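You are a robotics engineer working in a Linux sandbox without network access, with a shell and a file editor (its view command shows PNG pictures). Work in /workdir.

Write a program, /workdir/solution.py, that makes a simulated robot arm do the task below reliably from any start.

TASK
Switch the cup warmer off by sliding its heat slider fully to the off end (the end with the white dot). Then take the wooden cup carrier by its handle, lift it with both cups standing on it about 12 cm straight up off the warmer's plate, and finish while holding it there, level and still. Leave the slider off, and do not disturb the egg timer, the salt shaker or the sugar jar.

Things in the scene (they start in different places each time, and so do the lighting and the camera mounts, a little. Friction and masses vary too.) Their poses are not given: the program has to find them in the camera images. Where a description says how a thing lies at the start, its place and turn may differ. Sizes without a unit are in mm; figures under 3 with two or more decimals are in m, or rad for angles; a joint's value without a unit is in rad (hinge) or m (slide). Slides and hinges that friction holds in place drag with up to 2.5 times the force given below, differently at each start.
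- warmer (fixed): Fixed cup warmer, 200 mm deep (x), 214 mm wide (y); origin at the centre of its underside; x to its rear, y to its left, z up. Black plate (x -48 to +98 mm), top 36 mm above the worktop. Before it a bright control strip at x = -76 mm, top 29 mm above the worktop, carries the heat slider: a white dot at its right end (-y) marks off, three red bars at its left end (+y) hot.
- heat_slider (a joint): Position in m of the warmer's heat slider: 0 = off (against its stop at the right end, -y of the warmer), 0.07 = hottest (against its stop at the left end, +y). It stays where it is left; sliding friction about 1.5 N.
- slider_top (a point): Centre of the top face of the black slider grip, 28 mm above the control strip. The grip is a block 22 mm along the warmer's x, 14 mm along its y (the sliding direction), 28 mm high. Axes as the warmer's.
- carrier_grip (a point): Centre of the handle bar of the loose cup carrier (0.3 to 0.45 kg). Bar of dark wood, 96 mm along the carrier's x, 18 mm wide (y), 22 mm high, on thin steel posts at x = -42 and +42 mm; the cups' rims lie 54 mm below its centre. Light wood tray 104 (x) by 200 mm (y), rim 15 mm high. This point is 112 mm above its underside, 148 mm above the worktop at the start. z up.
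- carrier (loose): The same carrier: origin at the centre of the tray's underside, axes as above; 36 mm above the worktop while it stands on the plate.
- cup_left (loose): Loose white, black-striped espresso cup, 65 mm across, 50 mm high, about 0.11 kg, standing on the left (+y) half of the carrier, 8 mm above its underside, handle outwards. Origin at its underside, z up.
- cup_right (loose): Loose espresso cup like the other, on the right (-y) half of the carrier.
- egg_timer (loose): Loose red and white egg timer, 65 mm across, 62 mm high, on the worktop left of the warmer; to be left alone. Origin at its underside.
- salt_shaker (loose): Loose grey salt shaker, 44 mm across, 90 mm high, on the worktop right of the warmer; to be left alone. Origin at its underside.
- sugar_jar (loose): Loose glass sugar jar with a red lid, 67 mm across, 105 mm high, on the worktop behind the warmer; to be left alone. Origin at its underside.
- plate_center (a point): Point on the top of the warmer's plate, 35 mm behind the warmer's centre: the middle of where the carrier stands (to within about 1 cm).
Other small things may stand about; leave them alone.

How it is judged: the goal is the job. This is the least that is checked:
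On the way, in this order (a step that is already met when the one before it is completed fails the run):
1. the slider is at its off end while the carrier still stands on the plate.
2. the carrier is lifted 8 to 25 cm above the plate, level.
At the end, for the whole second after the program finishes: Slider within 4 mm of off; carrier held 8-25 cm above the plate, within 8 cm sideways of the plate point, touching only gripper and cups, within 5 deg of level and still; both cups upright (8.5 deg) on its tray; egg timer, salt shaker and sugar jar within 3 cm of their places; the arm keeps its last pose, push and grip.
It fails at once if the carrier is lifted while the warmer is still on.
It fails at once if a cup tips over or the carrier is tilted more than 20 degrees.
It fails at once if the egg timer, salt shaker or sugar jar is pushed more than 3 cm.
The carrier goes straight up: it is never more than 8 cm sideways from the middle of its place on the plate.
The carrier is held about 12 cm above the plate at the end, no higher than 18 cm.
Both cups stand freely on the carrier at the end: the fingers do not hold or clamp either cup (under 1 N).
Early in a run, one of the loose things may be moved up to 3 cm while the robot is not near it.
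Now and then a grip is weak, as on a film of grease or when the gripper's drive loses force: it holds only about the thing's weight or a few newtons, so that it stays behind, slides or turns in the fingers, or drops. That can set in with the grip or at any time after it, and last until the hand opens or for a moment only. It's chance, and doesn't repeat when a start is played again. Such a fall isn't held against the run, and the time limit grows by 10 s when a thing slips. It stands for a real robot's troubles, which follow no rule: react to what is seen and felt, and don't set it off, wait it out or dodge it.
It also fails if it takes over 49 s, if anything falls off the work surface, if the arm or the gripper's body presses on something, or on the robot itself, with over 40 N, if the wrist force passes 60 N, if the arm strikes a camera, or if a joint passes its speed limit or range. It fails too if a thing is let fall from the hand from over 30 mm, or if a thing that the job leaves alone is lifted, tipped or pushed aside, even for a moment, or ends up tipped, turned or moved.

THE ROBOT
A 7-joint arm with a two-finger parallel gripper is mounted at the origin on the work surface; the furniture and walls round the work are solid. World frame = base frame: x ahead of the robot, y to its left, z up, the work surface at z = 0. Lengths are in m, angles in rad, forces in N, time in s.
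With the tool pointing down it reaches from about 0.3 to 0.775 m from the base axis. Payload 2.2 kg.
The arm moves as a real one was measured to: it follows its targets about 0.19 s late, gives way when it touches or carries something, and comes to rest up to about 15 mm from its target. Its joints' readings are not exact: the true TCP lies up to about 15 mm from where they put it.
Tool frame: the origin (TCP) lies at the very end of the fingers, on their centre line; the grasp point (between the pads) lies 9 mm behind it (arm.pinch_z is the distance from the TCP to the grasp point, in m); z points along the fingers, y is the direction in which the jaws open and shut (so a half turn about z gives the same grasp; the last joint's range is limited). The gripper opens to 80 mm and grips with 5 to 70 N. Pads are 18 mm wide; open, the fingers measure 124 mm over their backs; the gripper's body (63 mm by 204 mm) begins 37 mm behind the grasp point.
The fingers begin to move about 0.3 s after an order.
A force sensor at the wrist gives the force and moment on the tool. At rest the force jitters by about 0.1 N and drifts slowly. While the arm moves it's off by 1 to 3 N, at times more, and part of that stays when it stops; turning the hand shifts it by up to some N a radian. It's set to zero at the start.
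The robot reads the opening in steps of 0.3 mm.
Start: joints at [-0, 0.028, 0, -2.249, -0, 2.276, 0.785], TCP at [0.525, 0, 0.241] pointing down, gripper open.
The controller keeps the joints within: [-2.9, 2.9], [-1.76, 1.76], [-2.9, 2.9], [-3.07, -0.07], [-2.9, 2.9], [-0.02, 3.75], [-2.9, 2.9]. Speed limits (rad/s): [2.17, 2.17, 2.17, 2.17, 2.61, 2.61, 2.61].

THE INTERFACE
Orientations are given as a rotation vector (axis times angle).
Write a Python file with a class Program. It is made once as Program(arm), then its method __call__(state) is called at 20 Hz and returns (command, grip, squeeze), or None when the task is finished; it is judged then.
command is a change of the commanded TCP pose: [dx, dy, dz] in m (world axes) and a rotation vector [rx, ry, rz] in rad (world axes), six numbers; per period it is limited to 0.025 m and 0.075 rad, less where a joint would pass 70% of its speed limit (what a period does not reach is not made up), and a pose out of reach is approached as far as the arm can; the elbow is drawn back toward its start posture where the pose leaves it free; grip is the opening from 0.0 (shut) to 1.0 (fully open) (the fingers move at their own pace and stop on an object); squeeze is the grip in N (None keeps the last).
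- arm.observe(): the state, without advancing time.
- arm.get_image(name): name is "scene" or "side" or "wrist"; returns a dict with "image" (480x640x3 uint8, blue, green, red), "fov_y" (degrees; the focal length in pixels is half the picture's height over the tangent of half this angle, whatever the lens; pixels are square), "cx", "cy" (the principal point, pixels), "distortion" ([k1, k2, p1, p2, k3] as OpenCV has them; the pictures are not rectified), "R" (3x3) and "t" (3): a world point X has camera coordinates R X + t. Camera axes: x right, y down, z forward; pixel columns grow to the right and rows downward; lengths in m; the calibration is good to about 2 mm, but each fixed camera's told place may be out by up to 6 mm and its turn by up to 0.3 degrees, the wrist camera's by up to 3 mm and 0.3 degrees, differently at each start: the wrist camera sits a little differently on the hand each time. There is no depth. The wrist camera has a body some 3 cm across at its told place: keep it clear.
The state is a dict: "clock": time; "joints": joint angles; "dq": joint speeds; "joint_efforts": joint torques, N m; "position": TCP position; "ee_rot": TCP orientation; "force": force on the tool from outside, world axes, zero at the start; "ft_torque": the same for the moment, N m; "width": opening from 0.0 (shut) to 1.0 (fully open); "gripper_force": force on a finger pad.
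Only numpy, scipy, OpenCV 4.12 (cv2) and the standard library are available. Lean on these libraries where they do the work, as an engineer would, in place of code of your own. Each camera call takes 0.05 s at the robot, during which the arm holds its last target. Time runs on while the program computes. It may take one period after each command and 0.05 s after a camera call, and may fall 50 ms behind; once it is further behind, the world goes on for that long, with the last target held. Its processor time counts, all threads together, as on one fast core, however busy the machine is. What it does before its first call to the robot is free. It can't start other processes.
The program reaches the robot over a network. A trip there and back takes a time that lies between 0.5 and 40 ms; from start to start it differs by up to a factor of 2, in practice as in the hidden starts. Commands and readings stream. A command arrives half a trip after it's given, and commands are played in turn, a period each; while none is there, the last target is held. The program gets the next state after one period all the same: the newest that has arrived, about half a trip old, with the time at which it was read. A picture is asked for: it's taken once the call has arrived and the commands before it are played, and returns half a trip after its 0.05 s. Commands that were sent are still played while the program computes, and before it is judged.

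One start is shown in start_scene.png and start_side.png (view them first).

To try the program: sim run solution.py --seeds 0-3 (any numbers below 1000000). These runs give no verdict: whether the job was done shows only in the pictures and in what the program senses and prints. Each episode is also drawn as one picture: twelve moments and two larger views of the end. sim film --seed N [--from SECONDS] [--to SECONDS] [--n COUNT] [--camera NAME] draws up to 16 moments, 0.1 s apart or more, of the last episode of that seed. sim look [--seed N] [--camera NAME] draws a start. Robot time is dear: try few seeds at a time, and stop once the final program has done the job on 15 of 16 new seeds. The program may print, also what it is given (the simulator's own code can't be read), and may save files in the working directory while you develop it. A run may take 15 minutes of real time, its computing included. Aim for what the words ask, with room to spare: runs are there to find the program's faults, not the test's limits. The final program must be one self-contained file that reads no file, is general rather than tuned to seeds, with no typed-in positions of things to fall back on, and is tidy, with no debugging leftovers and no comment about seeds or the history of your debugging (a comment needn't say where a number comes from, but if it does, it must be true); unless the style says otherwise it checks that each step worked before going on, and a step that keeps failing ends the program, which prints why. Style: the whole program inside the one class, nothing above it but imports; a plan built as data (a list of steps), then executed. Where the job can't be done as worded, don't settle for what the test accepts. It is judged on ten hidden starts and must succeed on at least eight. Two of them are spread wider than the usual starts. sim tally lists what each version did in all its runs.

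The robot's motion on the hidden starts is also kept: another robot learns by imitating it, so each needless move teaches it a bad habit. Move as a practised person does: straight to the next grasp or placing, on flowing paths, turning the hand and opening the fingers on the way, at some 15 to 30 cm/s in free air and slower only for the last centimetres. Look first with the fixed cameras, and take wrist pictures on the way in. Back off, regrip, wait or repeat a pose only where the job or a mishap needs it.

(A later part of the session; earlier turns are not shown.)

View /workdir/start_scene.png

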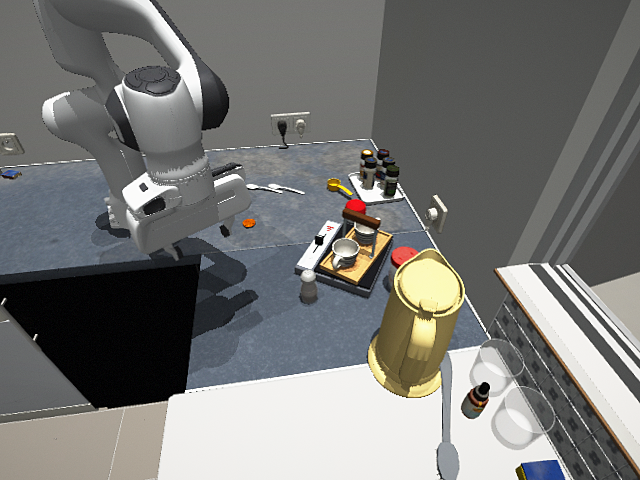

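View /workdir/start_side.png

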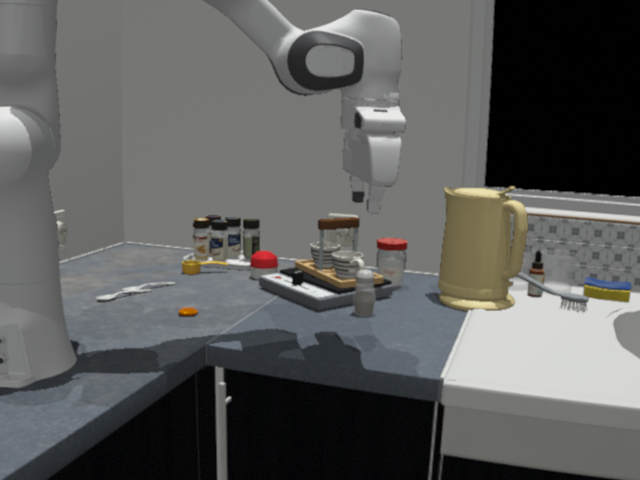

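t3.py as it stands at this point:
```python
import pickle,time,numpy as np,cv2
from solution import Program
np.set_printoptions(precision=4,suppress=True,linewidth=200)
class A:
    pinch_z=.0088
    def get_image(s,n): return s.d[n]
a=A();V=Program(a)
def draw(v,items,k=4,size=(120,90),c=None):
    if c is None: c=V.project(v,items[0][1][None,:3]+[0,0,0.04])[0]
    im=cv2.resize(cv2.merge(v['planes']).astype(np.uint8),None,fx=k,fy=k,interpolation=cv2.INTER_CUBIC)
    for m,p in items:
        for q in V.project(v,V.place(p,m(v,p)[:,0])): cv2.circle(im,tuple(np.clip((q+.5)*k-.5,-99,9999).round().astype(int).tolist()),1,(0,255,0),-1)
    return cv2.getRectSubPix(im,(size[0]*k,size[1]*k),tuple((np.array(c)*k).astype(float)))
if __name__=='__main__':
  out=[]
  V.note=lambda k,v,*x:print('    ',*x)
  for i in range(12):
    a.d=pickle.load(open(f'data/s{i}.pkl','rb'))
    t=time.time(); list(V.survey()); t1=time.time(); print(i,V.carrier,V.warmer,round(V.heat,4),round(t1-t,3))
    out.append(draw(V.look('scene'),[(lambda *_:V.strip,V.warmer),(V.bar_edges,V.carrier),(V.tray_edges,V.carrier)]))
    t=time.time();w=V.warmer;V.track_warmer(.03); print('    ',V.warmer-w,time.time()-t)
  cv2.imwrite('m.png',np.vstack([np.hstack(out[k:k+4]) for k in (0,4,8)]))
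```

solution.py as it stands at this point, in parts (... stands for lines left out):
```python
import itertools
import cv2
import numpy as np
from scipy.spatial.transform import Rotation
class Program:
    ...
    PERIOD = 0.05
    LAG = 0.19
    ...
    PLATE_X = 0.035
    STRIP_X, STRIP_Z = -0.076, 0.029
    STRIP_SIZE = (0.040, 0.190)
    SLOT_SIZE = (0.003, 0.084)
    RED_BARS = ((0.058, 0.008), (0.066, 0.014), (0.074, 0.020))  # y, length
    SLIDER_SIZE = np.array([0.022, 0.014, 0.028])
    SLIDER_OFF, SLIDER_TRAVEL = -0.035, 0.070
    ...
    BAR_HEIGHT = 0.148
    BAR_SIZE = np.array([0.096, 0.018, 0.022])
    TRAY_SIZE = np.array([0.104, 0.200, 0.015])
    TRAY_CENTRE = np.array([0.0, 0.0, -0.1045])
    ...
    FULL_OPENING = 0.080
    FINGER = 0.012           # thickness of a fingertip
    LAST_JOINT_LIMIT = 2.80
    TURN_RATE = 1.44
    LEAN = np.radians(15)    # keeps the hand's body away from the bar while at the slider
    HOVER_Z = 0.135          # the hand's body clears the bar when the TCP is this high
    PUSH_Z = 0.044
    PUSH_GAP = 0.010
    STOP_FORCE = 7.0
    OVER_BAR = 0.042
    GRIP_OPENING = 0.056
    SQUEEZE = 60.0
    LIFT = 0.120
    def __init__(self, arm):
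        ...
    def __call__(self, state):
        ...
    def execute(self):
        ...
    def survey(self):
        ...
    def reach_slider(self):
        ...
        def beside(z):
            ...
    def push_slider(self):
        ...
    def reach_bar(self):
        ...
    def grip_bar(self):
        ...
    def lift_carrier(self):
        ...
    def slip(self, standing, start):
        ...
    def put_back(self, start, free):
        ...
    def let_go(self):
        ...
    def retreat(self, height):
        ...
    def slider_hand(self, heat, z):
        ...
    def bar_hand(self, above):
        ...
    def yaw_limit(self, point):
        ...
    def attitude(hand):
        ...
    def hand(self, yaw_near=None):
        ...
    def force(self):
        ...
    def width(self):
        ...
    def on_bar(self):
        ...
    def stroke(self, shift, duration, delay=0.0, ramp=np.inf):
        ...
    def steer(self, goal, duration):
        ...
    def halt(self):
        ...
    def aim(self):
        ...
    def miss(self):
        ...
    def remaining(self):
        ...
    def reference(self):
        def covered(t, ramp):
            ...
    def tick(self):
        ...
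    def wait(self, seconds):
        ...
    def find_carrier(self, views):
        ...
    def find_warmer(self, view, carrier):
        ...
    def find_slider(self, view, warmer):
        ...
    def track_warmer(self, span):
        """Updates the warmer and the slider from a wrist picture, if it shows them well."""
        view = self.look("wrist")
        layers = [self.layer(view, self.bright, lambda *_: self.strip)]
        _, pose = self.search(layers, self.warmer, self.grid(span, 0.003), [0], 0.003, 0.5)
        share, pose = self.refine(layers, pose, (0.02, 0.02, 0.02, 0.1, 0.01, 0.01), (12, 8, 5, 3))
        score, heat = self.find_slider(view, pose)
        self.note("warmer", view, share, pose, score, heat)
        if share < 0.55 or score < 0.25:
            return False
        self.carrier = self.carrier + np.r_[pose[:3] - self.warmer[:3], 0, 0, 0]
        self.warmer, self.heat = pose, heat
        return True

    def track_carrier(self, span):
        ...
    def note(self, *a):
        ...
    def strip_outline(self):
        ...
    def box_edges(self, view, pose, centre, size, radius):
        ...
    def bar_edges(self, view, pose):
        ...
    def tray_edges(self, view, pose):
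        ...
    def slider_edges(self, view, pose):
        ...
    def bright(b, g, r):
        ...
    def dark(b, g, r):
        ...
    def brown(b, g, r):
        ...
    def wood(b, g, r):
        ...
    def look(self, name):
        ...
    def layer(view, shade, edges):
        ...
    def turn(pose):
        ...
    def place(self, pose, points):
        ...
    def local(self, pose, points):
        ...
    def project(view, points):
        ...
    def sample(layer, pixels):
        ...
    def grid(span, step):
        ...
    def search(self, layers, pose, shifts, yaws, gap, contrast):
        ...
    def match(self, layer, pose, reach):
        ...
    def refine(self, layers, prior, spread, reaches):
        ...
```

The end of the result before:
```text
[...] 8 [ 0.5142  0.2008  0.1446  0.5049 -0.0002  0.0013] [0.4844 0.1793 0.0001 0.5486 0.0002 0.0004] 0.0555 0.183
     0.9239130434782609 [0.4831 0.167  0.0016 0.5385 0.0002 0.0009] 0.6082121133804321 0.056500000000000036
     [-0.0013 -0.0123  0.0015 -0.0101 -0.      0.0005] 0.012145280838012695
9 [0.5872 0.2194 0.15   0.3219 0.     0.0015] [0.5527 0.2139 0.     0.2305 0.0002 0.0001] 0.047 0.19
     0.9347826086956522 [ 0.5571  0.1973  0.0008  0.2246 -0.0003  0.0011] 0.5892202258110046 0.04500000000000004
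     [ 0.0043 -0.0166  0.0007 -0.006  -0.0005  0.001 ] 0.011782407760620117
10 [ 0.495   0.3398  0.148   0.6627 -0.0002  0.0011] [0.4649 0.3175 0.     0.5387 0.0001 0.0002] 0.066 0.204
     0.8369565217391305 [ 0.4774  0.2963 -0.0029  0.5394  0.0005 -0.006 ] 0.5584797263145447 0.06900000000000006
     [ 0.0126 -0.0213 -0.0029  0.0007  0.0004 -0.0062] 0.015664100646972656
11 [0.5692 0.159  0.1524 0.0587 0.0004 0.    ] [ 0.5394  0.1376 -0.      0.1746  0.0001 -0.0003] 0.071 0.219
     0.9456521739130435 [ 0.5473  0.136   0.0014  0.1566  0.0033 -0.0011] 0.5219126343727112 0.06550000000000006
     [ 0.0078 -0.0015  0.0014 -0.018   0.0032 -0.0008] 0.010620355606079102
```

```bash
cd /workdir; python3 - <<'E'
s=open('solution.py').read()
s=s.replace("""        share, pose = self.refine(layers, pose, (0.02, 0.02, 0.02, 0.1, 0.01, 0.01), (12, 8, 5, 3))
""","""        sight = self.place(pose, (self.STRIP_X, 0, self.STRIP_Z)) - view["eye"]
        depths = np.outer(np.linspace(-0.018, 0.018, 9), sight / sight[2])
        shifts = (depths[:, None] + self.grid(0.006, 0.0015)).reshape(-1, 3)
        _, pose = self.search(layers, pose, shifts, [0], 0.002, 0.5)
        share, pose = self.refine(layers, pose, (0.02, 0.02, 0.02, 0.1, 0.01, 0.01), (5, 4, 3))
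""")
open('solution.py','w').write(s)
E
OMP_NUM_THREADS=1 python3 t3.py | grep -v '^[0-9]'; cat > go.sh <<'E'
cat solution.py devtail.py > dev.py; sim run dev.py --seeds $1
E
sh go.sh 3-3
```

```text
     0.6521739130434783 [ 0.5421  0.2775  0.      0.1582  0.0001 -0.0032] 0.6124390959739685 0.05900000000000003
     [ 0.0124 -0.0227 -0.     -0.0144 -0.0001 -0.0035] 0.03313708305358887
     0.8804347826086957 [ 0.4267  0.268  -0.0012  0.6256  0.0003 -0.0015] 0.5641505718231201 0.03950000000000004
     [ 0.0003 -0.0124 -0.0012 -0.0039  0.0002 -0.0019] 0.01874375343322754
     0.9347826086956522 [ 0.4555  0.2393 -0.0006  0.4352 -0.0005  0.0011] 0.5084351897239685 0.03350000000000004
     [ 0.0022 -0.0132 -0.0006 -0.0092 -0.0007  0.0009] 0.01879119873046875
     0.9347826086956522 [ 0.5198  0.2094 -0.0021  0.1863 -0.0008  0.0001] 0.5812219977378845 0.036000000000000004
     [ 0.0034 -0.0184 -0.0021 -0.0195 -0.001  -0.0003] 0.019118785858154297
     0.8586956521739131 [ 0.5693  0.2537 -0.0036  0.1922  0.0011 -0.0021] 0.7231017351150513 0.046500000000000034
     [ 0.0118 -0.0137 -0.0037 -0.012   0.0009 -0.0024] 0.018982648849487305
     0.8260869565217391 [ 0.4704  0.3008 -0.0045  0.2596  0.0004 -0.003 ] 0.575724720954895 0.0570000000000001
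     [ 0.0047 -0.0156 -0.0046 -0.0089  0.0002 -0.0033] 0.018117427825927734
     0.9347826086956522 [ 0.5488  0.1718 -0.0008  0.2878 -0.0009  0.0029] 0.6582571268081665 0.06650000000000006
     [ 0.0065 -0.0112 -0.0008 -0.0117 -0.001   0.003 ] 0.0174713134765625
     0.9456521739130435 [ 0.5079  0.1466  0.0045  0.3321 -0.0017  0.0026] 0.6629540920257568 0.03750000000000003
     [ 0.0056 -0.0152  0.0045 -0.0193 -0.0019  0.0023] 0.012798309326171875
     0.9239130434782609 [0.4831 0.167  0.0014 0.5384 0.0002 0.0011] 0.6094391345977783 0.056500000000000036
     [-0.0014 -0.0123  0.0014 -0.0102 -0.      0.0007] 0.01354360580444336
     0.9347826086956522 [ 0.5571  0.1973  0.0008  0.2245 -0.0004  0.0012] 0.5893951654434204 0.04500000000000003
     [ 0.0043 -0.0166  0.0007 -0.006  -0.0006  0.001 ] 0.017157316207885742
     0.8586956521739131 [ 0.4773  0.2963 -0.0031  0.5402  0.0009 -0.0067] 0.5613812804222107 0.06900000000000003
     [ 0.0125 -0.0213 -0.0031  0.0015  0.0008 -0.0069] 0.018935441970825195
     0.9456521739130435 [ 0.5473  0.136   0.0014  0.1568  0.0032 -0.0013] 0.5220566987991333 0.06550000000000007
     [ 0.0078 -0.0015  0.0014 -0.0178  0.0031 -0.001 ] 0.01567983627319336
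seed 3: ran (13.55 s)
  peaks (forces smoothed over 0.04 s; joint_speed as a share of its limit): {'wrist_N': 11.71, 'joint_speed': 0.57}
  printed:
    2.62 warmer 0.8587 [ 0.4513  0.2531  0.007   0.4555  0.0083 -0.0043] 0.4471 0.0325
    3.13 warmer 0.8696 [ 0.4507  0.253   0.0061  0.4573  0.0085 -0.0036] 0.5016 0.0325
    5.05 warmer 0.6957 [0.4478 0.2507 0.0054 0.4644 0.0125 0.0034] 0.3507 0.004
    5.0 s: could not push the slider to off: it stands 4 mm from off
    5.51 warmer 0.8587 [0.4516 0.2511 0.0055 0.4582 0.0161 0.0013] 0.4161 0.0015
    6.03 warmer 0.8804 [0.4511 0.2513 0.0062 0.4589 0.0171 0.0016] 0.4618 0.0015
    7.94 warmer 0.75 [ 0.4489  0.2532  0.0044  0.4603  0.0016 -0.0004] 0.3266 0.0015
    8.65 carrier 0.819 [ 0.4804  0.2627  0.1527  0.3488 -0.01   -0.018 ]
    9.22 carrier 0.819 [ 0.4816  0.2606  0.1525  0.3471 -0.0132 -0.0223]
    The slider is off and the carrier is held level above the plate.
    run 0 end 12.23
seed 3 drawn, picture: /workdir/pics/film_13_3.png
1 run
```

View /workdir/pics/film_13_3.png

```bash
cd /workdir; cat > an.py <<'E'
import sys,pickle,numpy as np,cv2
from t3 import V,a,draw
log,pics,notes=pickle.load(open(f'runs/r{sys.argv[1]}.pkl','rb'))
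t0,t1=[float(x) for x in sys.argv[2:4]] if len(sys.argv)>2 else (99,0)
f=lambda x,k=1000,w=6,d=1:' '.join(f'{v*k:{w}.{d}f}' for v in x)
for l in log:
    if t0<=l['clock']<=t1 and l['warmer'] is not None:
        w=l['warmer'];R=V.turn(w)
        print(f"{l['clock']:5.2f} P",f(V.local(w,l['position'])),'ref',f(V.local(w,l['ref'][:3])),'b',f(l['bias'][:3]@R,w=5),'|',f((l['ref']-l['hand'])[3:],w=4,d=0),'F',f(l['force']@R,1,5),f"w {l['width']*80:4.1f} g {l['gripper_force']:4.1f} q7 {l['joints'][6]:.2f} {l['cpu']*1e3:.0f}")
out=[]
for k,kind,x in notes:
    n,t,im=pics[k]; a.d={n:im}; v=V.look(n); p=x[1]
    if kind=='warmer':
        sp=np.r_[V.place(p,(V.STRIP_X,V.SLIDER_OFF+x[3],.043)),p[3:]]; it=[(lambda *_:V.strip,p),(V.slider_edges,sp)]
    else: it=[(V.bar_edges,p),(V.tray_edges,p)]
    o=draw(v,it,1,(640,480),(319.5,239.5)); cv2.putText(o,f'{t:.2f}',(5,20),0,.7,(0,255,255),2); out.append(o)
out=out[:12]
while len(out)%3: out.append(out[0]*0)
cv2.imwrite('m.png',np.vstack([np.hstack(out[k:k+3]) for k in range(0,len(out),3)]))
E
python3 an.py 0 0 13 | awk 'NR%2==0'
```

View /workdir/m.png

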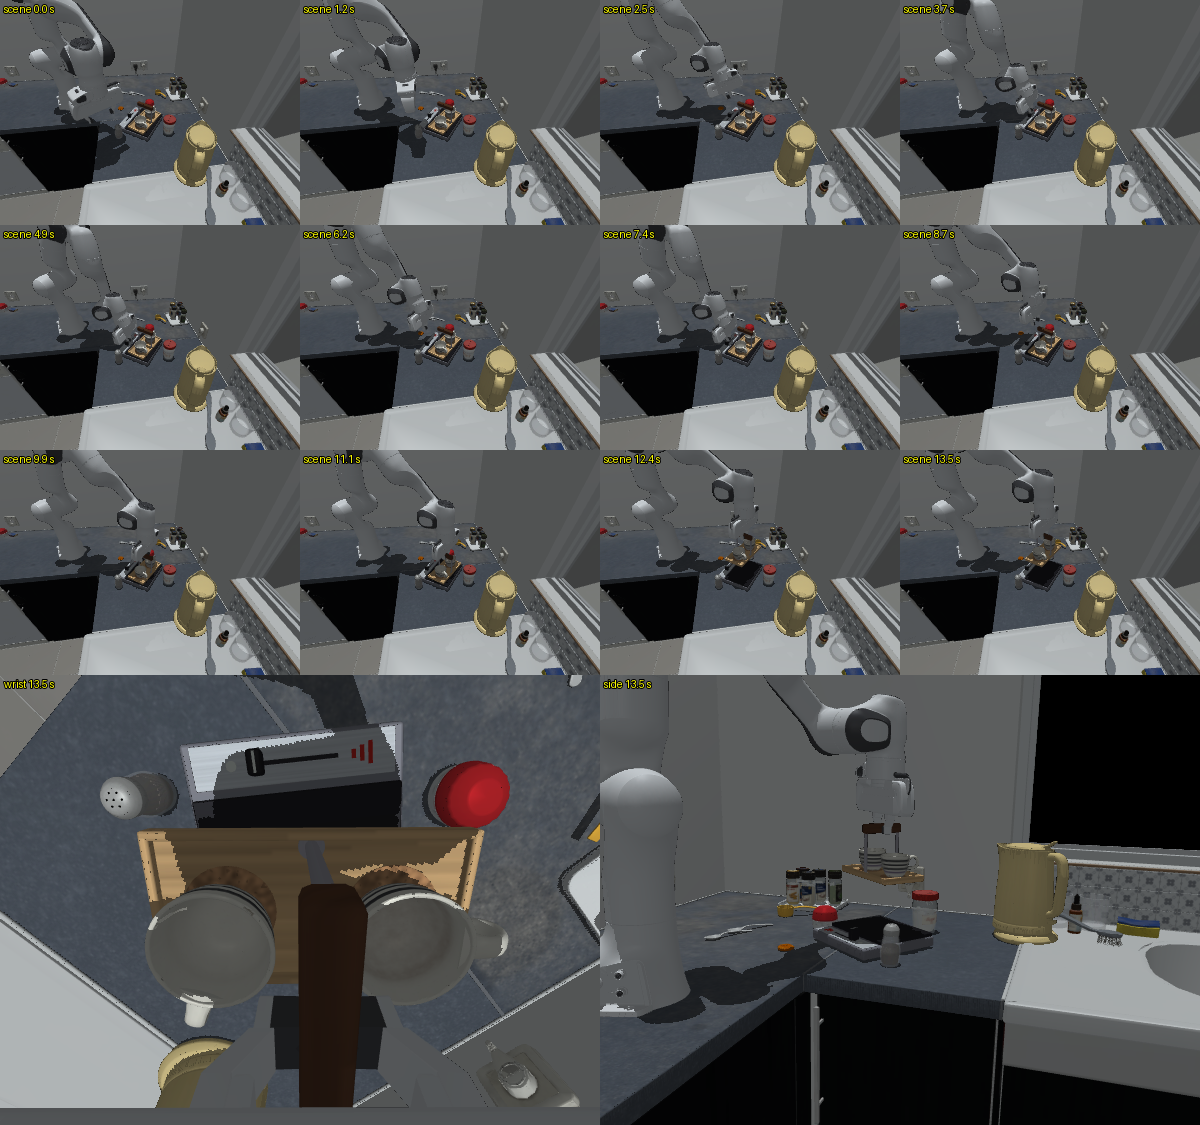

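```text
 0.17 P  -43.5 -259.0  241.8 ref  -43.5 -258.5  241.8 b   0.0   0.0   0.0 |   12    0   -0 F  -0.1   0.0  -0.1 w 80.0 g  0.0 q7 0.79 2
 0.27 P  -43.5 -259.0  241.8 ref  -43.9 -255.7  241.8 b  -0.0   0.0  -0.0 |   84    1   -3 F  -0.0   0.1  -0.2 w 80.0 g  0.0 q7 0.79 0
 0.37 P  -43.5 -259.0  241.8 ref  -44.6 -248.9  241.8 b  -0.0   0.0   0.0 |  210    4   -8 F  -0.1   0.2  -0.2 w 80.0 g  0.0 q7 0.78 3
 0.47 P  -43.3 -258.6  241.8 ref  -45.7 -238.2  241.6 b  -0.0   0.2  -0.0 |  308    8  -17 F  -0.6  -0.8  -0.2 w 78.9 g  0.0 q7 0.73 0
 0.57 P  -42.5 -256.0  241.5 ref  -47.1 -225.1  240.6 b  -0.3   0.9   0.0 |  356   13  -29 F  -0.1  -0.4   0.3 w 70.9 g  0.0 q7 0.64 3
 0.67 P  -41.5 -249.3  240.0 ref  -48.6 -211.5  238.6 b  -1.0   2.1   0.3 |  376   19  -40 F   0.4  -0.4  -0.2 w 61.1 g  0.0 q7 0.53 0
 0.77 P  -40.4 -238.4  238.0 ref  -50.1 -197.9  235.5 b  -2.1   3.6   0.9 |  381   24  -44 F  -0.2  -0.4  -0.9 w 51.3 g  0.0 q7 0.41 3
 0.87 P  -40.3 -224.1  235.9 ref  -51.5 -184.4  231.3 b  -3.5   5.1   1.6 |  380   27  -44 F   1.2   0.1  -0.8 w 41.2 g  0.0 q7 0.29 1
 0.97 P  -41.4 -208.3  233.6 ref  -53.0 -170.8  226.5 b  -5.2   6.2   2.2 |  377   26  -41 F  -0.1   0.5  -0.6 w 31.4 g  0.0 q7 0.17 0
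 1.07 P  -43.6 -192.4  230.8 ref  -54.4 -157.3  221.4 b  -6.7   6.9   2.7 |  374   25  -37 F   0.2   0.4  -0.7 w 21.4 g  0.0 q7 0.04 2
 1.17 P  -46.7 -177.1  227.4 ref  -55.9 -143.7  216.3 b  -7.9   7.1   3.0 |  370   22  -33 F   0.3   0.7  -0.4 w 11.6 g  0.0 q7 -0.09 3
 1.27 P  -50.2 -162.5  223.2 ref  -57.4 -130.1  211.2 b  -8.7   7.1   3.1 |  367   20  -30 F  -0.1   0.3   0.2 w  2.5 g  0.0 q7 -0.21 0
 1.37 P  -53.7 -148.5  218.6 ref  -58.8 -116.6  206.1 b  -9.1   7.0   3.1 |  364   18  -27 F  -1.0  -0.1   1.1 w  0.5 g  0.0 q7 -0.34 1
 1.47 P  -56.7 -134.6  213.7 ref  -60.3 -103.0  200.9 b  -9.2   6.8   3.0 |  361   16  -25 F  -0.1  -0.3  -0.4 w  0.5 g  0.0 q7 -0.47 0
 1.57 P  -59.3 -120.8  208.7 ref  -61.7  -89.5  195.8 b  -9.1   6.6   2.9 |  358   15  -24 F  -1.0  -0.5   0.0 w  0.5 g  0.0 q7 -0.59 3
 1.67 P  -61.4 -107.0  203.6 ref  -63.2  -75.9  190.7 b  -8.8   6.3   2.8 |  354   14  -23 F  -1.0   0.3  -0.1 w  0.5 g  0.0 q7 -0.71 0
 1.77 P  -63.2  -93.1  198.4 ref  -64.7  -62.3  185.6 b  -8.4   6.0   2.7 |  351   13  -22 F  -0.5  -0.4   0.5 w  0.5 g  0.0 q7 -0.83 3
 1.87 P  -64.8  -79.1  193.4 ref  -66.1  -48.8  180.5 b  -7.9   5.6   2.6 |  349   11  -22 F  -0.3  -0.5  -0.8 w  0.5 g  0.0 q7 -0.94 2
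 1.97 P  -66.6  -65.1  188.8 ref  -67.6  -35.2  175.4 b  -7.5   5.1   2.4 |  347    8  -22 F  -0.4  -0.7  -0.5 w  0.5 g  0.0 q7 -1.06 2
 2.07 P  -68.6  -51.2  184.8 ref  -69.0  -21.6  170.3 b  -6.9   4.5   2.0 |  348    4  -22 F  -1.4   0.2   0.0 w  0.5 g  0.0 q7 -1.17 3
 2.17 P  -70.7  -37.7  181.2 ref  -70.5   -8.1  165.2 b  -6.2   3.9   1.3 |  350    0  -23 F  -1.0   0.4  -0.3 w  0.5 g  0.0 q7 -1.28 0
 2.27 P  -72.7  -24.9  177.5 ref  -71.9    4.9  160.1 b  -5.3   3.4   0.3 |  351   -0  -21 F   0.1  -0.4  -0.2 w  0.5 g  0.0 q7 -1.38 2
 2.37 P  -74.3  -12.4  172.9 ref  -73.0   15.3  154.9 b  -4.5   3.2  -0.8 |  351    1  -18 F   0.1   0.0  -0.1 w  0.5 g  0.0 q7 -1.47 2
 2.47 P  -75.5   -0.1  167.6 ref  -73.7   21.6  149.9 b  -3.6   3.1  -1.9 |  351    2  -12 F  -0.9   0.0  -0.0 w  0.5 g  0.0 q7 -1.55 0
 2.57 P  -76.6   11.1  161.6 ref  -74.0   24.2  145.1 b  -2.8   3.2  -2.9 |  350    2   -5 F  -1.3   0.4  -0.5 w  0.5 g  0.0 q7 -1.63 2
 2.73 P  -76.9   21.6  143.6 ref  -73.3   23.5  133.1 b  -2.0   3.2  -3.5 |  240    1    2 F   0.0   0.3  -0.1 w  0.5 g  0.0 q7 -1.78 2
 2.83 P  -77.6   23.9  138.1 ref  -73.5   24.3  126.8 b  -1.2   3.1  -3.8 |  212    3    1 F  -0.4  -0.2  -0.1 w  0.5 g  0.0 q7 -1.86 0
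 2.93 P  -77.9   25.2  133.8 ref  -73.8   25.5  116.0 b  -0.3   2.8  -3.7 |  121    3    1 F  -0.6  -0.1  -0.5 w  0.5 g  0.0 q7 -1.94 0
 3.03 P  -78.0   25.7  129.2 ref  -74.0   26.3   99.4 b   0.7   2.4  -3.6 |   42    3    3 F  -0.7  -0.4  -0.3 w  0.5 g  0.0 q7 -2.00 2
 3.13 P  -77.6   25.7  123.4 ref  -73.4   26.5   80.4 b   1.6   2.2  -3.7 |   -5    2    7 F  -0.9   0.1   0.2 w  0.5 g  0.0 q7 -2.01 58
 3.30 P  -78.2   23.4  104.0 ref  -73.6   26.5   62.5 b   2.5   2.7  -5.3 |  -42   -1   10 F  -0.6  -0.9  -0.7 w  0.5 g  0.0 q7 -1.96 0
 3.40 P  -78.2   22.8   91.0 ref  -73.8   26.5   50.2 b   3.5   3.5  -6.9 |  -46   -3    8 F  -0.9  -0.6  -0.1 w  0.5 g  0.0 q7 -1.93 0
 3.50 P  -77.7   23.0   76.3 ref  -74.0   26.5   44.8 b   4.4   4.2  -8.2 |  -43   -6    5 F  -0.9  -0.8  -0.1 w  0.5 g  0.0 q7 -1.90 1
 3.60 P  -77.6   24.7   60.5 ref  -74.0   26.5   44.0 b   5.1   4.7  -9.5 |  -45   -6   -0 F  -0.9  -0.2  -0.5 w  0.5 g  0.0 q7 -1.89 0
 3.70 P  -77.2   26.9   47.2 ref  -74.0   26.5   44.0 b   5.8   4.7  -9.9 |  -49   -2   -6 F  -0.5  -0.2  -1.1 w  0.5 g  0.0 q7 -1.89 4
 3.80 P  -75.7   28.1   38.8 ref  -74.0   25.2   44.0 b   6.3   4.4  -9.2 |  -50    2  -10 F  -0.2  -0.1  -1.1 w  0.5 g  0.0 q7 -1.89 1
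 3.90 P  -73.7   28.5   35.3 ref  -74.0   21.1   44.0 b   6.3   4.0  -7.6 |  -44    5  -10 F  -0.4  -0.3  -0.5 w  0.5 g  0.0 q7 -1.89 3
 4.00 P  -71.8   28.1   34.9 ref  -74.0   13.7   44.0 b   5.9   3.6  -5.7 |  -34    5   -8 F  -0.2  -0.3  -0.3 w  0.5 g  0.0 q7 -1.89 4
 4.10 P  -70.7   26.4   35.3 ref  -74.0    4.0   44.0 b   5.3   3.0  -4.0 |  -26    5   -6 F  -0.9   0.1  -0.1 w  0.5 g  0.0 q7 -1.89 1
 4.20 P  -69.6   22.2   35.6 ref  -74.0   -5.8   44.0 b   4.5   2.1  -2.3 |  -21    6   -3 F  -1.6   2.6  -0.6 w  0.5 g  1.5 q7 -1.90 3
 4.30 P  -69.6   16.6   35.4 ref  -74.0  -13.7   44.0 b   3.6   0.5  -0.6 |  -18    6   -3 F  -3.4   3.5   2.1 w  0.5 g  1.9 q7 -1.91 0
 4.40 P  -69.8    8.5   35.6 ref  -74.0  -18.3   44.0 b   2.9  -1.3   1.1 |  -14    5   -3 F  -2.2   3.4  -0.1 w  0.5 g  1.6 q7 -1.93 2
 4.50 P  -69.9   -1.7   35.7 ref  -74.0  -19.9   44.0 b   2.1  -3.2   2.8 |   -9    5   -4 F  -1.9   3.3  -1.6 w  0.5 g  1.5 q7 -1.95 1
 4.60 P  -70.0   -9.9   35.9 ref  -74.0  -28.5   44.0 b   1.3   4.0   4.4 |   -5    2   -4 F  -0.1  16.6  -7.3 w  0.5 g  9.3 q7 -1.97 9
 4.70 P  -70.4   -9.2   36.3 ref  -74.0  -25.0   44.9 b   0.6   2.1   6.0 |   -8   -5   -6 F   1.1   8.6  -4.9 w  0.5 g  3.5 q7 -1.98 3
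 4.80 P  -70.4   -9.1   36.5 ref  -74.1  -18.4   50.8 b   0.4   0.0   7.5 |  -10   -8   -7 F   0.6   7.5  -5.1 w  0.5 g  3.0 q7 -1.99 1
 4.90 P  -70.3   -9.2   37.7 ref  -74.2  -14.9   64.9 b   0.4  -2.2   8.9 |   -8  -10   -6 F  -0.6   5.8  -4.0 w  0.5 g  2.3 q7 -2.00 0
 5.00 P  -69.4  -10.0   42.2 ref  -74.4  -14.8   87.2 b  -0.2  -4.2  10.0 |   -4  -13    1 F  -1.2   1.2  -2.6 w  0.5 g  0.6 q7 -2.01 2
 5.16 P  -62.7   -9.4   60.9 ref  -71.6  -12.4  114.9 b  -1.7  -5.2  11.4 |    5  -16    8 F  -0.6  -0.3  -1.4 w  0.5 g  0.0 q7 -2.04 0
 5.26 P  -59.7  -11.6   78.5 ref  -72.6   -9.5  142.2 b  -3.8  -5.6  13.4 |   11  -17   14 F  -0.2  -1.1  -0.4 w  0.5 g  0.0 q7 -2.07 3
 5.36 P  -58.2  -14.7   97.2 ref  -73.7   -5.2  164.2 b  -6.1  -5.6  14.9 |   20  -14   14 F   0.0  -0.6  -0.7 w  0.5 g  0.0 q7 -2.15 2
 5.46 P  -57.9  -16.8  120.0 ref  -74.4   -2.4  175.5 b  -8.0  -5.0  16.9 |   21   -6    9 F  -0.2  -0.9  -0.8 w  0.5 g  0.0 q7 -2.25 3
 5.62 P  -65.2  -12.2  161.6 ref  -78.5   -1.4  171.5 b  -9.8  -4.0  18.4 |   11    3    6 F   0.0  -0.5   1.1 w  0.5 g  0.0 q7 -2.33 3
 5.72 P  -69.5   -9.2  178.4 ref  -77.2   -2.3  153.9 b -11.4  -2.7  18.3 |    5    3   15 F  -0.6  -0.2   2.2 w  0.5 g  0.0 q7 -2.33 0
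 5.83 P  -75.0   -7.5  183.3 ref  -75.4   -3.5  128.8 b -12.4  -1.4  16.7 |   -1    3   20 F  -0.0  -0.1   1.6 w  0.5 g  0.0 q7 -2.34 2
 5.92 P  -81.9   -7.1  175.9 ref  -74.2   -4.3  102.5 b -12.0  -0.3  14.7 |   -5    7   11 F  -1.1   0.5   0.8 w  0.5 g  0.0 q7 -2.34 2
 6.03 P  -85.8   -7.6  159.4 ref  -73.7   -4.8   78.8 b -10.3   0.6  12.7 |  -13    8   13 F  -1.3  -0.3   0.5 w  0.5 g  0.0 q7 -2.32 50
 6.19 P  -89.3   -7.2  123.0 ref  -73.8   -4.8   61.2 b  -7.7   1.3  10.7 |  -16   15    9 F  -0.7  -0.8  -1.1 w  0.5 g  0.0 q7 -2.18 1
 6.29 P  -90.2   -7.7  105.7 ref  -73.9   -4.6   49.7 b  -5.0   2.1   8.8 |  -15   13    2 F  -0.8   0.4  -0.5 w  0.5 g  0.0 q7 -2.09 0
 6.39 P  -88.4   -9.8   90.9 ref  -74.0   -4.5   44.8 b  -2.3   3.0   6.8 |   -6    6    1 F  -0.4  -0.4  -0.6 w  0.5 g  0.0 q7 -2.01 0
 6.49 P  -86.2  -10.1   76.2 ref  -74.0   -4.5   44.0 b   0.2   4.0   4.9 |    1    2   -3 F  -0.7  -0.9  -0.7 w  0.5 g  0.0 q7 -1.97 2
 6.59 P  -83.8   -7.8   63.7 ref  -74.0   -4.5   44.0 b   2.2   4.8   2.9 |    1    2   -9 F  -0.3  -0.5  -0.3 w  0.5 g  0.0 q7 -1.96 3
 6.69 P  -80.6   -4.8   55.6 ref  -74.0   -4.5   44.0 b   3.7   5.0   0.9 |   -4    3  -14 F  -0.5   0.3  -1.1 w  0.5 g  0.0 q7 -1.95 1
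 6.79 P  -77.3   -3.0   51.5 ref  -74.0   -4.5   44.0 b   4.6   4.8  -0.7 |  -10    3  -14 F  -0.3  -0.0  -0.8 w  0.5 g  0.0 q7 -1.95 2
 6.89 P  -74.6   -2.6   49.6 ref  -74.0   -4.5   44.0 b   4.8   4.4  -1.9 |   -9    3  -11 F  -0.4  -0.5  -0.7 w  0.5 g  0.0 q7 -1.95 3
 6.99 P  -72.9   -2.5   48.3 ref  -74.0   -4.9   44.0 b   4.7   4.0  -2.9 |   -3    2   -8 F  -0.3  -0.7  -0.6 w  0.5 g  0.0 q7 -1.95 2
 7.09 P  -72.3   -2.4   47.1 ref  -74.0   -7.5   44.0 b   4.3   3.6  -3.6 |    4    1   -6 F  -0.4  -0.7  -0.1 w  0.5 g  0.0 q7 -1.95 3
 7.19 P  -72.0   -2.3   46.0 ref  -74.0  -12.1   44.0 b   4.0   3.2  -4.0 |   10   -0   -5 F  -0.8  -0.2  -0.4 w  0.5 g  0.0 q7 -1.96 2
 7.29 P  -71.8   -3.5   45.0 ref  -74.0  -16.8   44.0 b   3.5   2.6  -4.3 |   11   -0   -4 F  -1.0  -0.3  -0.6 w  0.5 g  0.0 q7 -1.97 3
 7.39 P  -71.6   -6.0   44.3 ref  -74.0  -19.5   44.0 b   3.1   1.9  -4.3 |    9    1   -2 F  -0.7  -0.1  -0.5 w  0.5 g  0.0 q7 -1.98 0
 7.49 P  -71.3   -9.4   43.9 ref  -74.0  -22.8   44.0 b   2.5   3.8  -4.3 |    6    1   -0 F  -4.8   9.5   1.2 w  0.5 g  5.9 q7 -1.99 0
 7.59 P  -71.4   -9.1   43.8 ref  -74.0  -19.3   44.9 b   2.0   2.1  -4.3 |    1   -2   -0 F  -2.5   4.2   1.4 w  0.5 g  2.3 q7 -2.00 0
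 7.69 P  -71.5   -9.1   43.8 ref  -74.1  -12.6   50.8 b   1.7   0.0  -4.3 |   -2   -3    0 F  -2.4   4.7   1.3 w  0.5 g  2.6 q7 -2.01 1
 7.79 P  -71.4   -9.0   43.8 ref  -74.4   -9.1   64.8 b   1.4  -2.1  -4.2 |   -3   -4    0 F  -2.7   3.5   1.6 w  0.5 g  2.1 q7 -2.02 1
 7.89 P  -71.1   -8.7   44.2 ref  -74.7   -8.9   87.0 b   0.9  -3.7  -3.7 |   -1   -4    1 F  -1.5   1.0  -1.4 w  0.5 g  0.5 q7 -2.03 2
 8.05 P  -64.8  -10.8   56.9 ref  -71.3  -11.5  116.9 b  -0.3  -4.1  -2.1 |    1  -13    9 F  -0.7  -0.4  -1.3 w  0.5 g  0.0 q7 -2.05 2
 8.15 P  -61.4  -11.4   70.6 ref  -64.9  -10.7  143.2 b  -2.3  -4.2  -0.1 |   -4  -23   26 F  -0.5  -0.5  -0.8 w  0.5 g  0.0 q7 -2.07 2
 8.25 P  -58.6  -12.4   87.8 ref  -50.4   -8.8  163.5 b  -4.6  -4.3   1.9 |  -14  -40   56 F  -1.1   0.5  -1.5 w  0.5 g  0.0 q7 -2.13 3
 8.35 P  -56.3  -15.2  110.1 ref  -29.5   -6.1  174.9 b  -6.7  -3.9   3.9 |  -34  -51   90 F  -0.7  -0.9  -0.7 w  1.5 g  0.0 q7 -2.22 3
 8.45 P  -52.2  -16.9  135.9 ref   -7.0   -3.2  178.0 b  -8.0  -2.6   5.9 |  -54  -53  118 F  -1.5  -1.2  -0.2 w  9.6 g  0.0 q7 -2.26 2
 8.55 P  -43.2  -15.5  161.0 ref   11.4   -0.8  176.5 b  -7.5  -1.0   7.9 |  -70  -47  128 F  -0.9  -0.8   0.3 w 19.4 g  0.0 q7 -2.25 0
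 8.65 P  -29.6  -13.0  180.2 ref   22.1    0.5  175.3 b  -5.4   0.2   8.0 |  -68  -36  117 F  -0.3  -0.0   1.4 w 29.2 g  0.0 q7 -2.24 73
 8.82 P   -3.7   -7.0  194.2 ref   27.0   -0.7  176.0 b  -2.7   1.1   6.0 |  -38  -20   71 F   0.5  -0.1   0.9 w 45.8 g  0.0 q7 -2.20 2
 8.92 P    7.5   -4.0  191.0 ref   30.3   -3.9  177.5 b  -0.1   2.0   4.0 |  -21  -17   48 F  -0.3  -0.5  -0.0 w 54.1 g  0.0 q7 -2.19 2
 9.02 P   16.0   -2.6  185.2 ref   32.0   -5.5  174.0 b   1.9   2.6   2.1 |  -10  -15   28 F  -0.0  -0.2  -0.7 w 55.8 g  0.0 q7 -2.18 1
 9.12 P   23.5   -3.2  180.3 ref   32.1   -5.6  164.4 b   3.2   2.8   1.1 |   -6  -13   15 F   0.1  -0.6  -0.6 w 56.1 g  0.0 q7 -2.18 1
 9.22 P   29.3   -4.7  175.8 ref   32.1   -5.7  152.6 b   3.9   2.8   1.1 |   -2  -13    8 F  -0.2  -0.1   0.3 w 56.1 g  0.0 q7 -2.18 80
 9.38 P   31.8   -5.3  163.1 ref   32.2   -6.8  142.9 b   3.9   2.7   0.8 |    1   -8  -10 F  -0.8  -0.4  -0.7 w 56.1 g  0.0 q7 -2.18 2
 9.48 P   31.2   -5.0  155.3 ref   32.3   -7.9  138.1 b   4.1   2.6   0.6 |    2   -3  -22 F  -0.8  -0.6   0.3 w 56.1 g  0.0 q7 -2.18 3
 9.58 P   30.8   -5.2  147.4 ref   32.3   -8.0  137.3 b   4.3   2.4   0.5 |    3    1  -28 F  -0.7  -0.3   0.0 w 56.1 g  0.0 q7 -2.17 0
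 9.68 P   31.0   -6.1  140.2 ref   32.3   -8.0  137.3 b   4.6   2.2   0.3 |    3    3  -29 F  -0.7  -0.4  -0.4 w 56.1 g  0.0 q7 -2.17 2
 9.78 P   31.4   -7.0  135.6 ref   32.3   -8.0  137.3 b   4.8   1.9   0.5 |    3    4  -28 F  -0.6  -0.3  -0.6 w 56.1 g  0.0 q7 -2.17 3
 9.88 P   32.1   -7.4  134.0 ref   32.3   -8.0  137.3 b   4.9   1.8   1.1 |    3    4  -25 F  -0.6  -0.6  -0.3 w 56.1 g  0.0 q7 -2.17 1
 9.98 P   33.0   -7.5  134.1 ref   32.3   -8.0  137.3 b   4.8   1.7   1.8 |    3    4  -21 F  -0.7  -0.6  -0.3 w 56.1 g  0.0 q7 -2.17 3
10.08 P   33.8   -7.4  134.4 ref   32.3   -8.0  137.3 b   4.5   1.6   2.4 |    2    3  -17 F  -0.6  -0.2  -0.5 w 51.3 g  0.0 q7 -2.17 0
10.18 P   34.6   -7.4  134.6 ref   32.3   -8.0  137.3 b   4.1   1.5   3.0 |    2    2  -13 F  -0.6  -0.2  -0.2 w 42.0 g  0.0 q7 -2.17 0
10.28 P   35.3   -7.4  134.8 ref   32.3   -8.0  137.3 b   3.5   1.4   3.5 |    2    2  -10 F  -0.9  -0.5  -0.1 w 32.2 g  0.0 q7 -2.17 2
10.38 P   35.9   -7.5  134.9 ref   32.3   -8.0  137.3 b   2.8   1.3   4.0 |    1    2   -7 F  -0.8  -0.3  -0.4 w 22.1 g  0.0 q7 -2.17 0
10.48 P   36.1   -7.5  135.0 ref   32.3   -8.0  137.4 b   2.1   1.2   4.4 |    0    3   -5 F  -2.2   0.2   0.9 w 17.6 g 60.0 q7 -2.17 4
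10.58 P   36.2   -7.5  135.0 ref   32.3   -8.0  138.3 b   1.3   1.1   4.9 |    0    4   -5 F  -1.6  -0.0   0.7 w 17.6 g 59.9 q7 -2.17 3
10.68 P   36.2   -7.5  135.0 ref   32.3   -8.0  141.5 b   0.5   1.0   5.4 |   -0    5   -4 F  -1.5   0.2  -0.1 w 17.6 g 59.9 q7 -2.17 0
10.78 P   36.2   -7.5  135.0 ref   32.3   -8.0  148.2 b  -0.2   0.9   5.9 |   -1    6   -4 F  -0.9   0.2  -1.8 w 17.6 g 59.9 q7 -2.17 1
10.88 P   36.2   -7.6  135.1 ref   32.3   -8.0  158.7 b  -1.0   0.8   6.7 |   -1    6   -3 F  -0.6   0.1  -4.7 w 17.6 g 59.9 q7 -2.17 4
10.98 P   36.1   -7.9  135.6 ref   32.3   -8.0  172.6 b  -1.8   0.8   8.3 |   -1    7   -2 F  -0.7  -0.3  -7.0 w 17.6 g 59.9 q7 -2.17 2
11.08 P   37.0   -8.4  139.1 ref   32.2   -8.0  188.8 b  -2.7   0.8  10.3 |   -0    5    4 F  -0.4  -0.1  -8.1 w 17.6 g 59.9 q7 -2.17 2
11.18 P   37.9   -9.1  148.3 ref   32.2   -8.0  205.9 b  -3.8   1.0  12.3 |    1    4   11 F   0.5   0.2  -7.7 w 17.6 g 59.9 q7 -2.17 2
11.28 P   36.8  -10.0  163.1 ref   32.2   -8.0  222.1 b  -4.7   1.4  14.3 |    1    7   14 F  -0.7  -0.4  -7.8 w 17.6 g 59.9 q7 -2.17 1
11.38 P   34.8  -10.5  182.3 ref   32.2   -8.0  236.0 b  -5.4   1.9  16.3 |    3   11   15 F  -0.4  -0.3  -6.4 w 17.6 g 59.9 q7 -2.17 2
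11.48 P   33.1  -10.3  203.3 ref   32.1   -8.0  246.4 b  -5.6   2.3  18.3 |    7   12   16 F  -1.3   0.1  -6.6 w 17.6 g 59.9 q7 -2.17 2
11.58 P   31.7   -9.8  223.2 ref   32.1   -8.0  253.1 b  -5.6   2.7  20.1 |   10   11   16 F  -0.7   0.1  -5.2 w 17.6 g 59.9 q7 -2.17 3
11.68 P   30.4   -9.1  239.5 ref   32.1   -8.0  256.4 b  -5.3   3.0  20.9 |   11    9   17 F  -0.6  -0.3  -5.6 w 17.6 g 59.9 q7 -2.17 4
11.78 P   29.5   -8.5  251.1 ref   32.1   -8.0  257.3 b  -4.8   3.1  21.0 |   10    6   16 F  -1.3  -0.2  -5.5 w 17.6 g 59.9 q7 -2.18 2
11.88 P   28.9   -8.3  257.6 ref   32.1   -8.0  257.3 b  -4.2   3.2  20.6 |    9    4   14 F  -0.1  -0.4  -5.3 w 17.6 g 59.9 q7 -2.19 0
11.98 P   28.8   -8.2  259.8 ref   32.1   -8.0  257.3 b  -3.5   3.2  20.1 |    7    2   12 F   0.2  -0.2  -6.2 w 17.6 g 59.9 q7 -2.19 1
12.08 P   28.5   -8.4  259.7 ref   32.1   -8.0  257.3 b  -2.8   3.3  19.6 |    5    1    9 F  -0.6  -0.3  -6.4 w 17.6 g 59.9 q7 -2.19 4
12.18 P   28.0   -8.5  259.6 ref   32.1   -8.0  257.3 b  -2.0   3.3  19.1 |    3    1    6 F  -0.7  -0.3  -6.3 w 17.6 g 59.9 q7 -2.20 7
```

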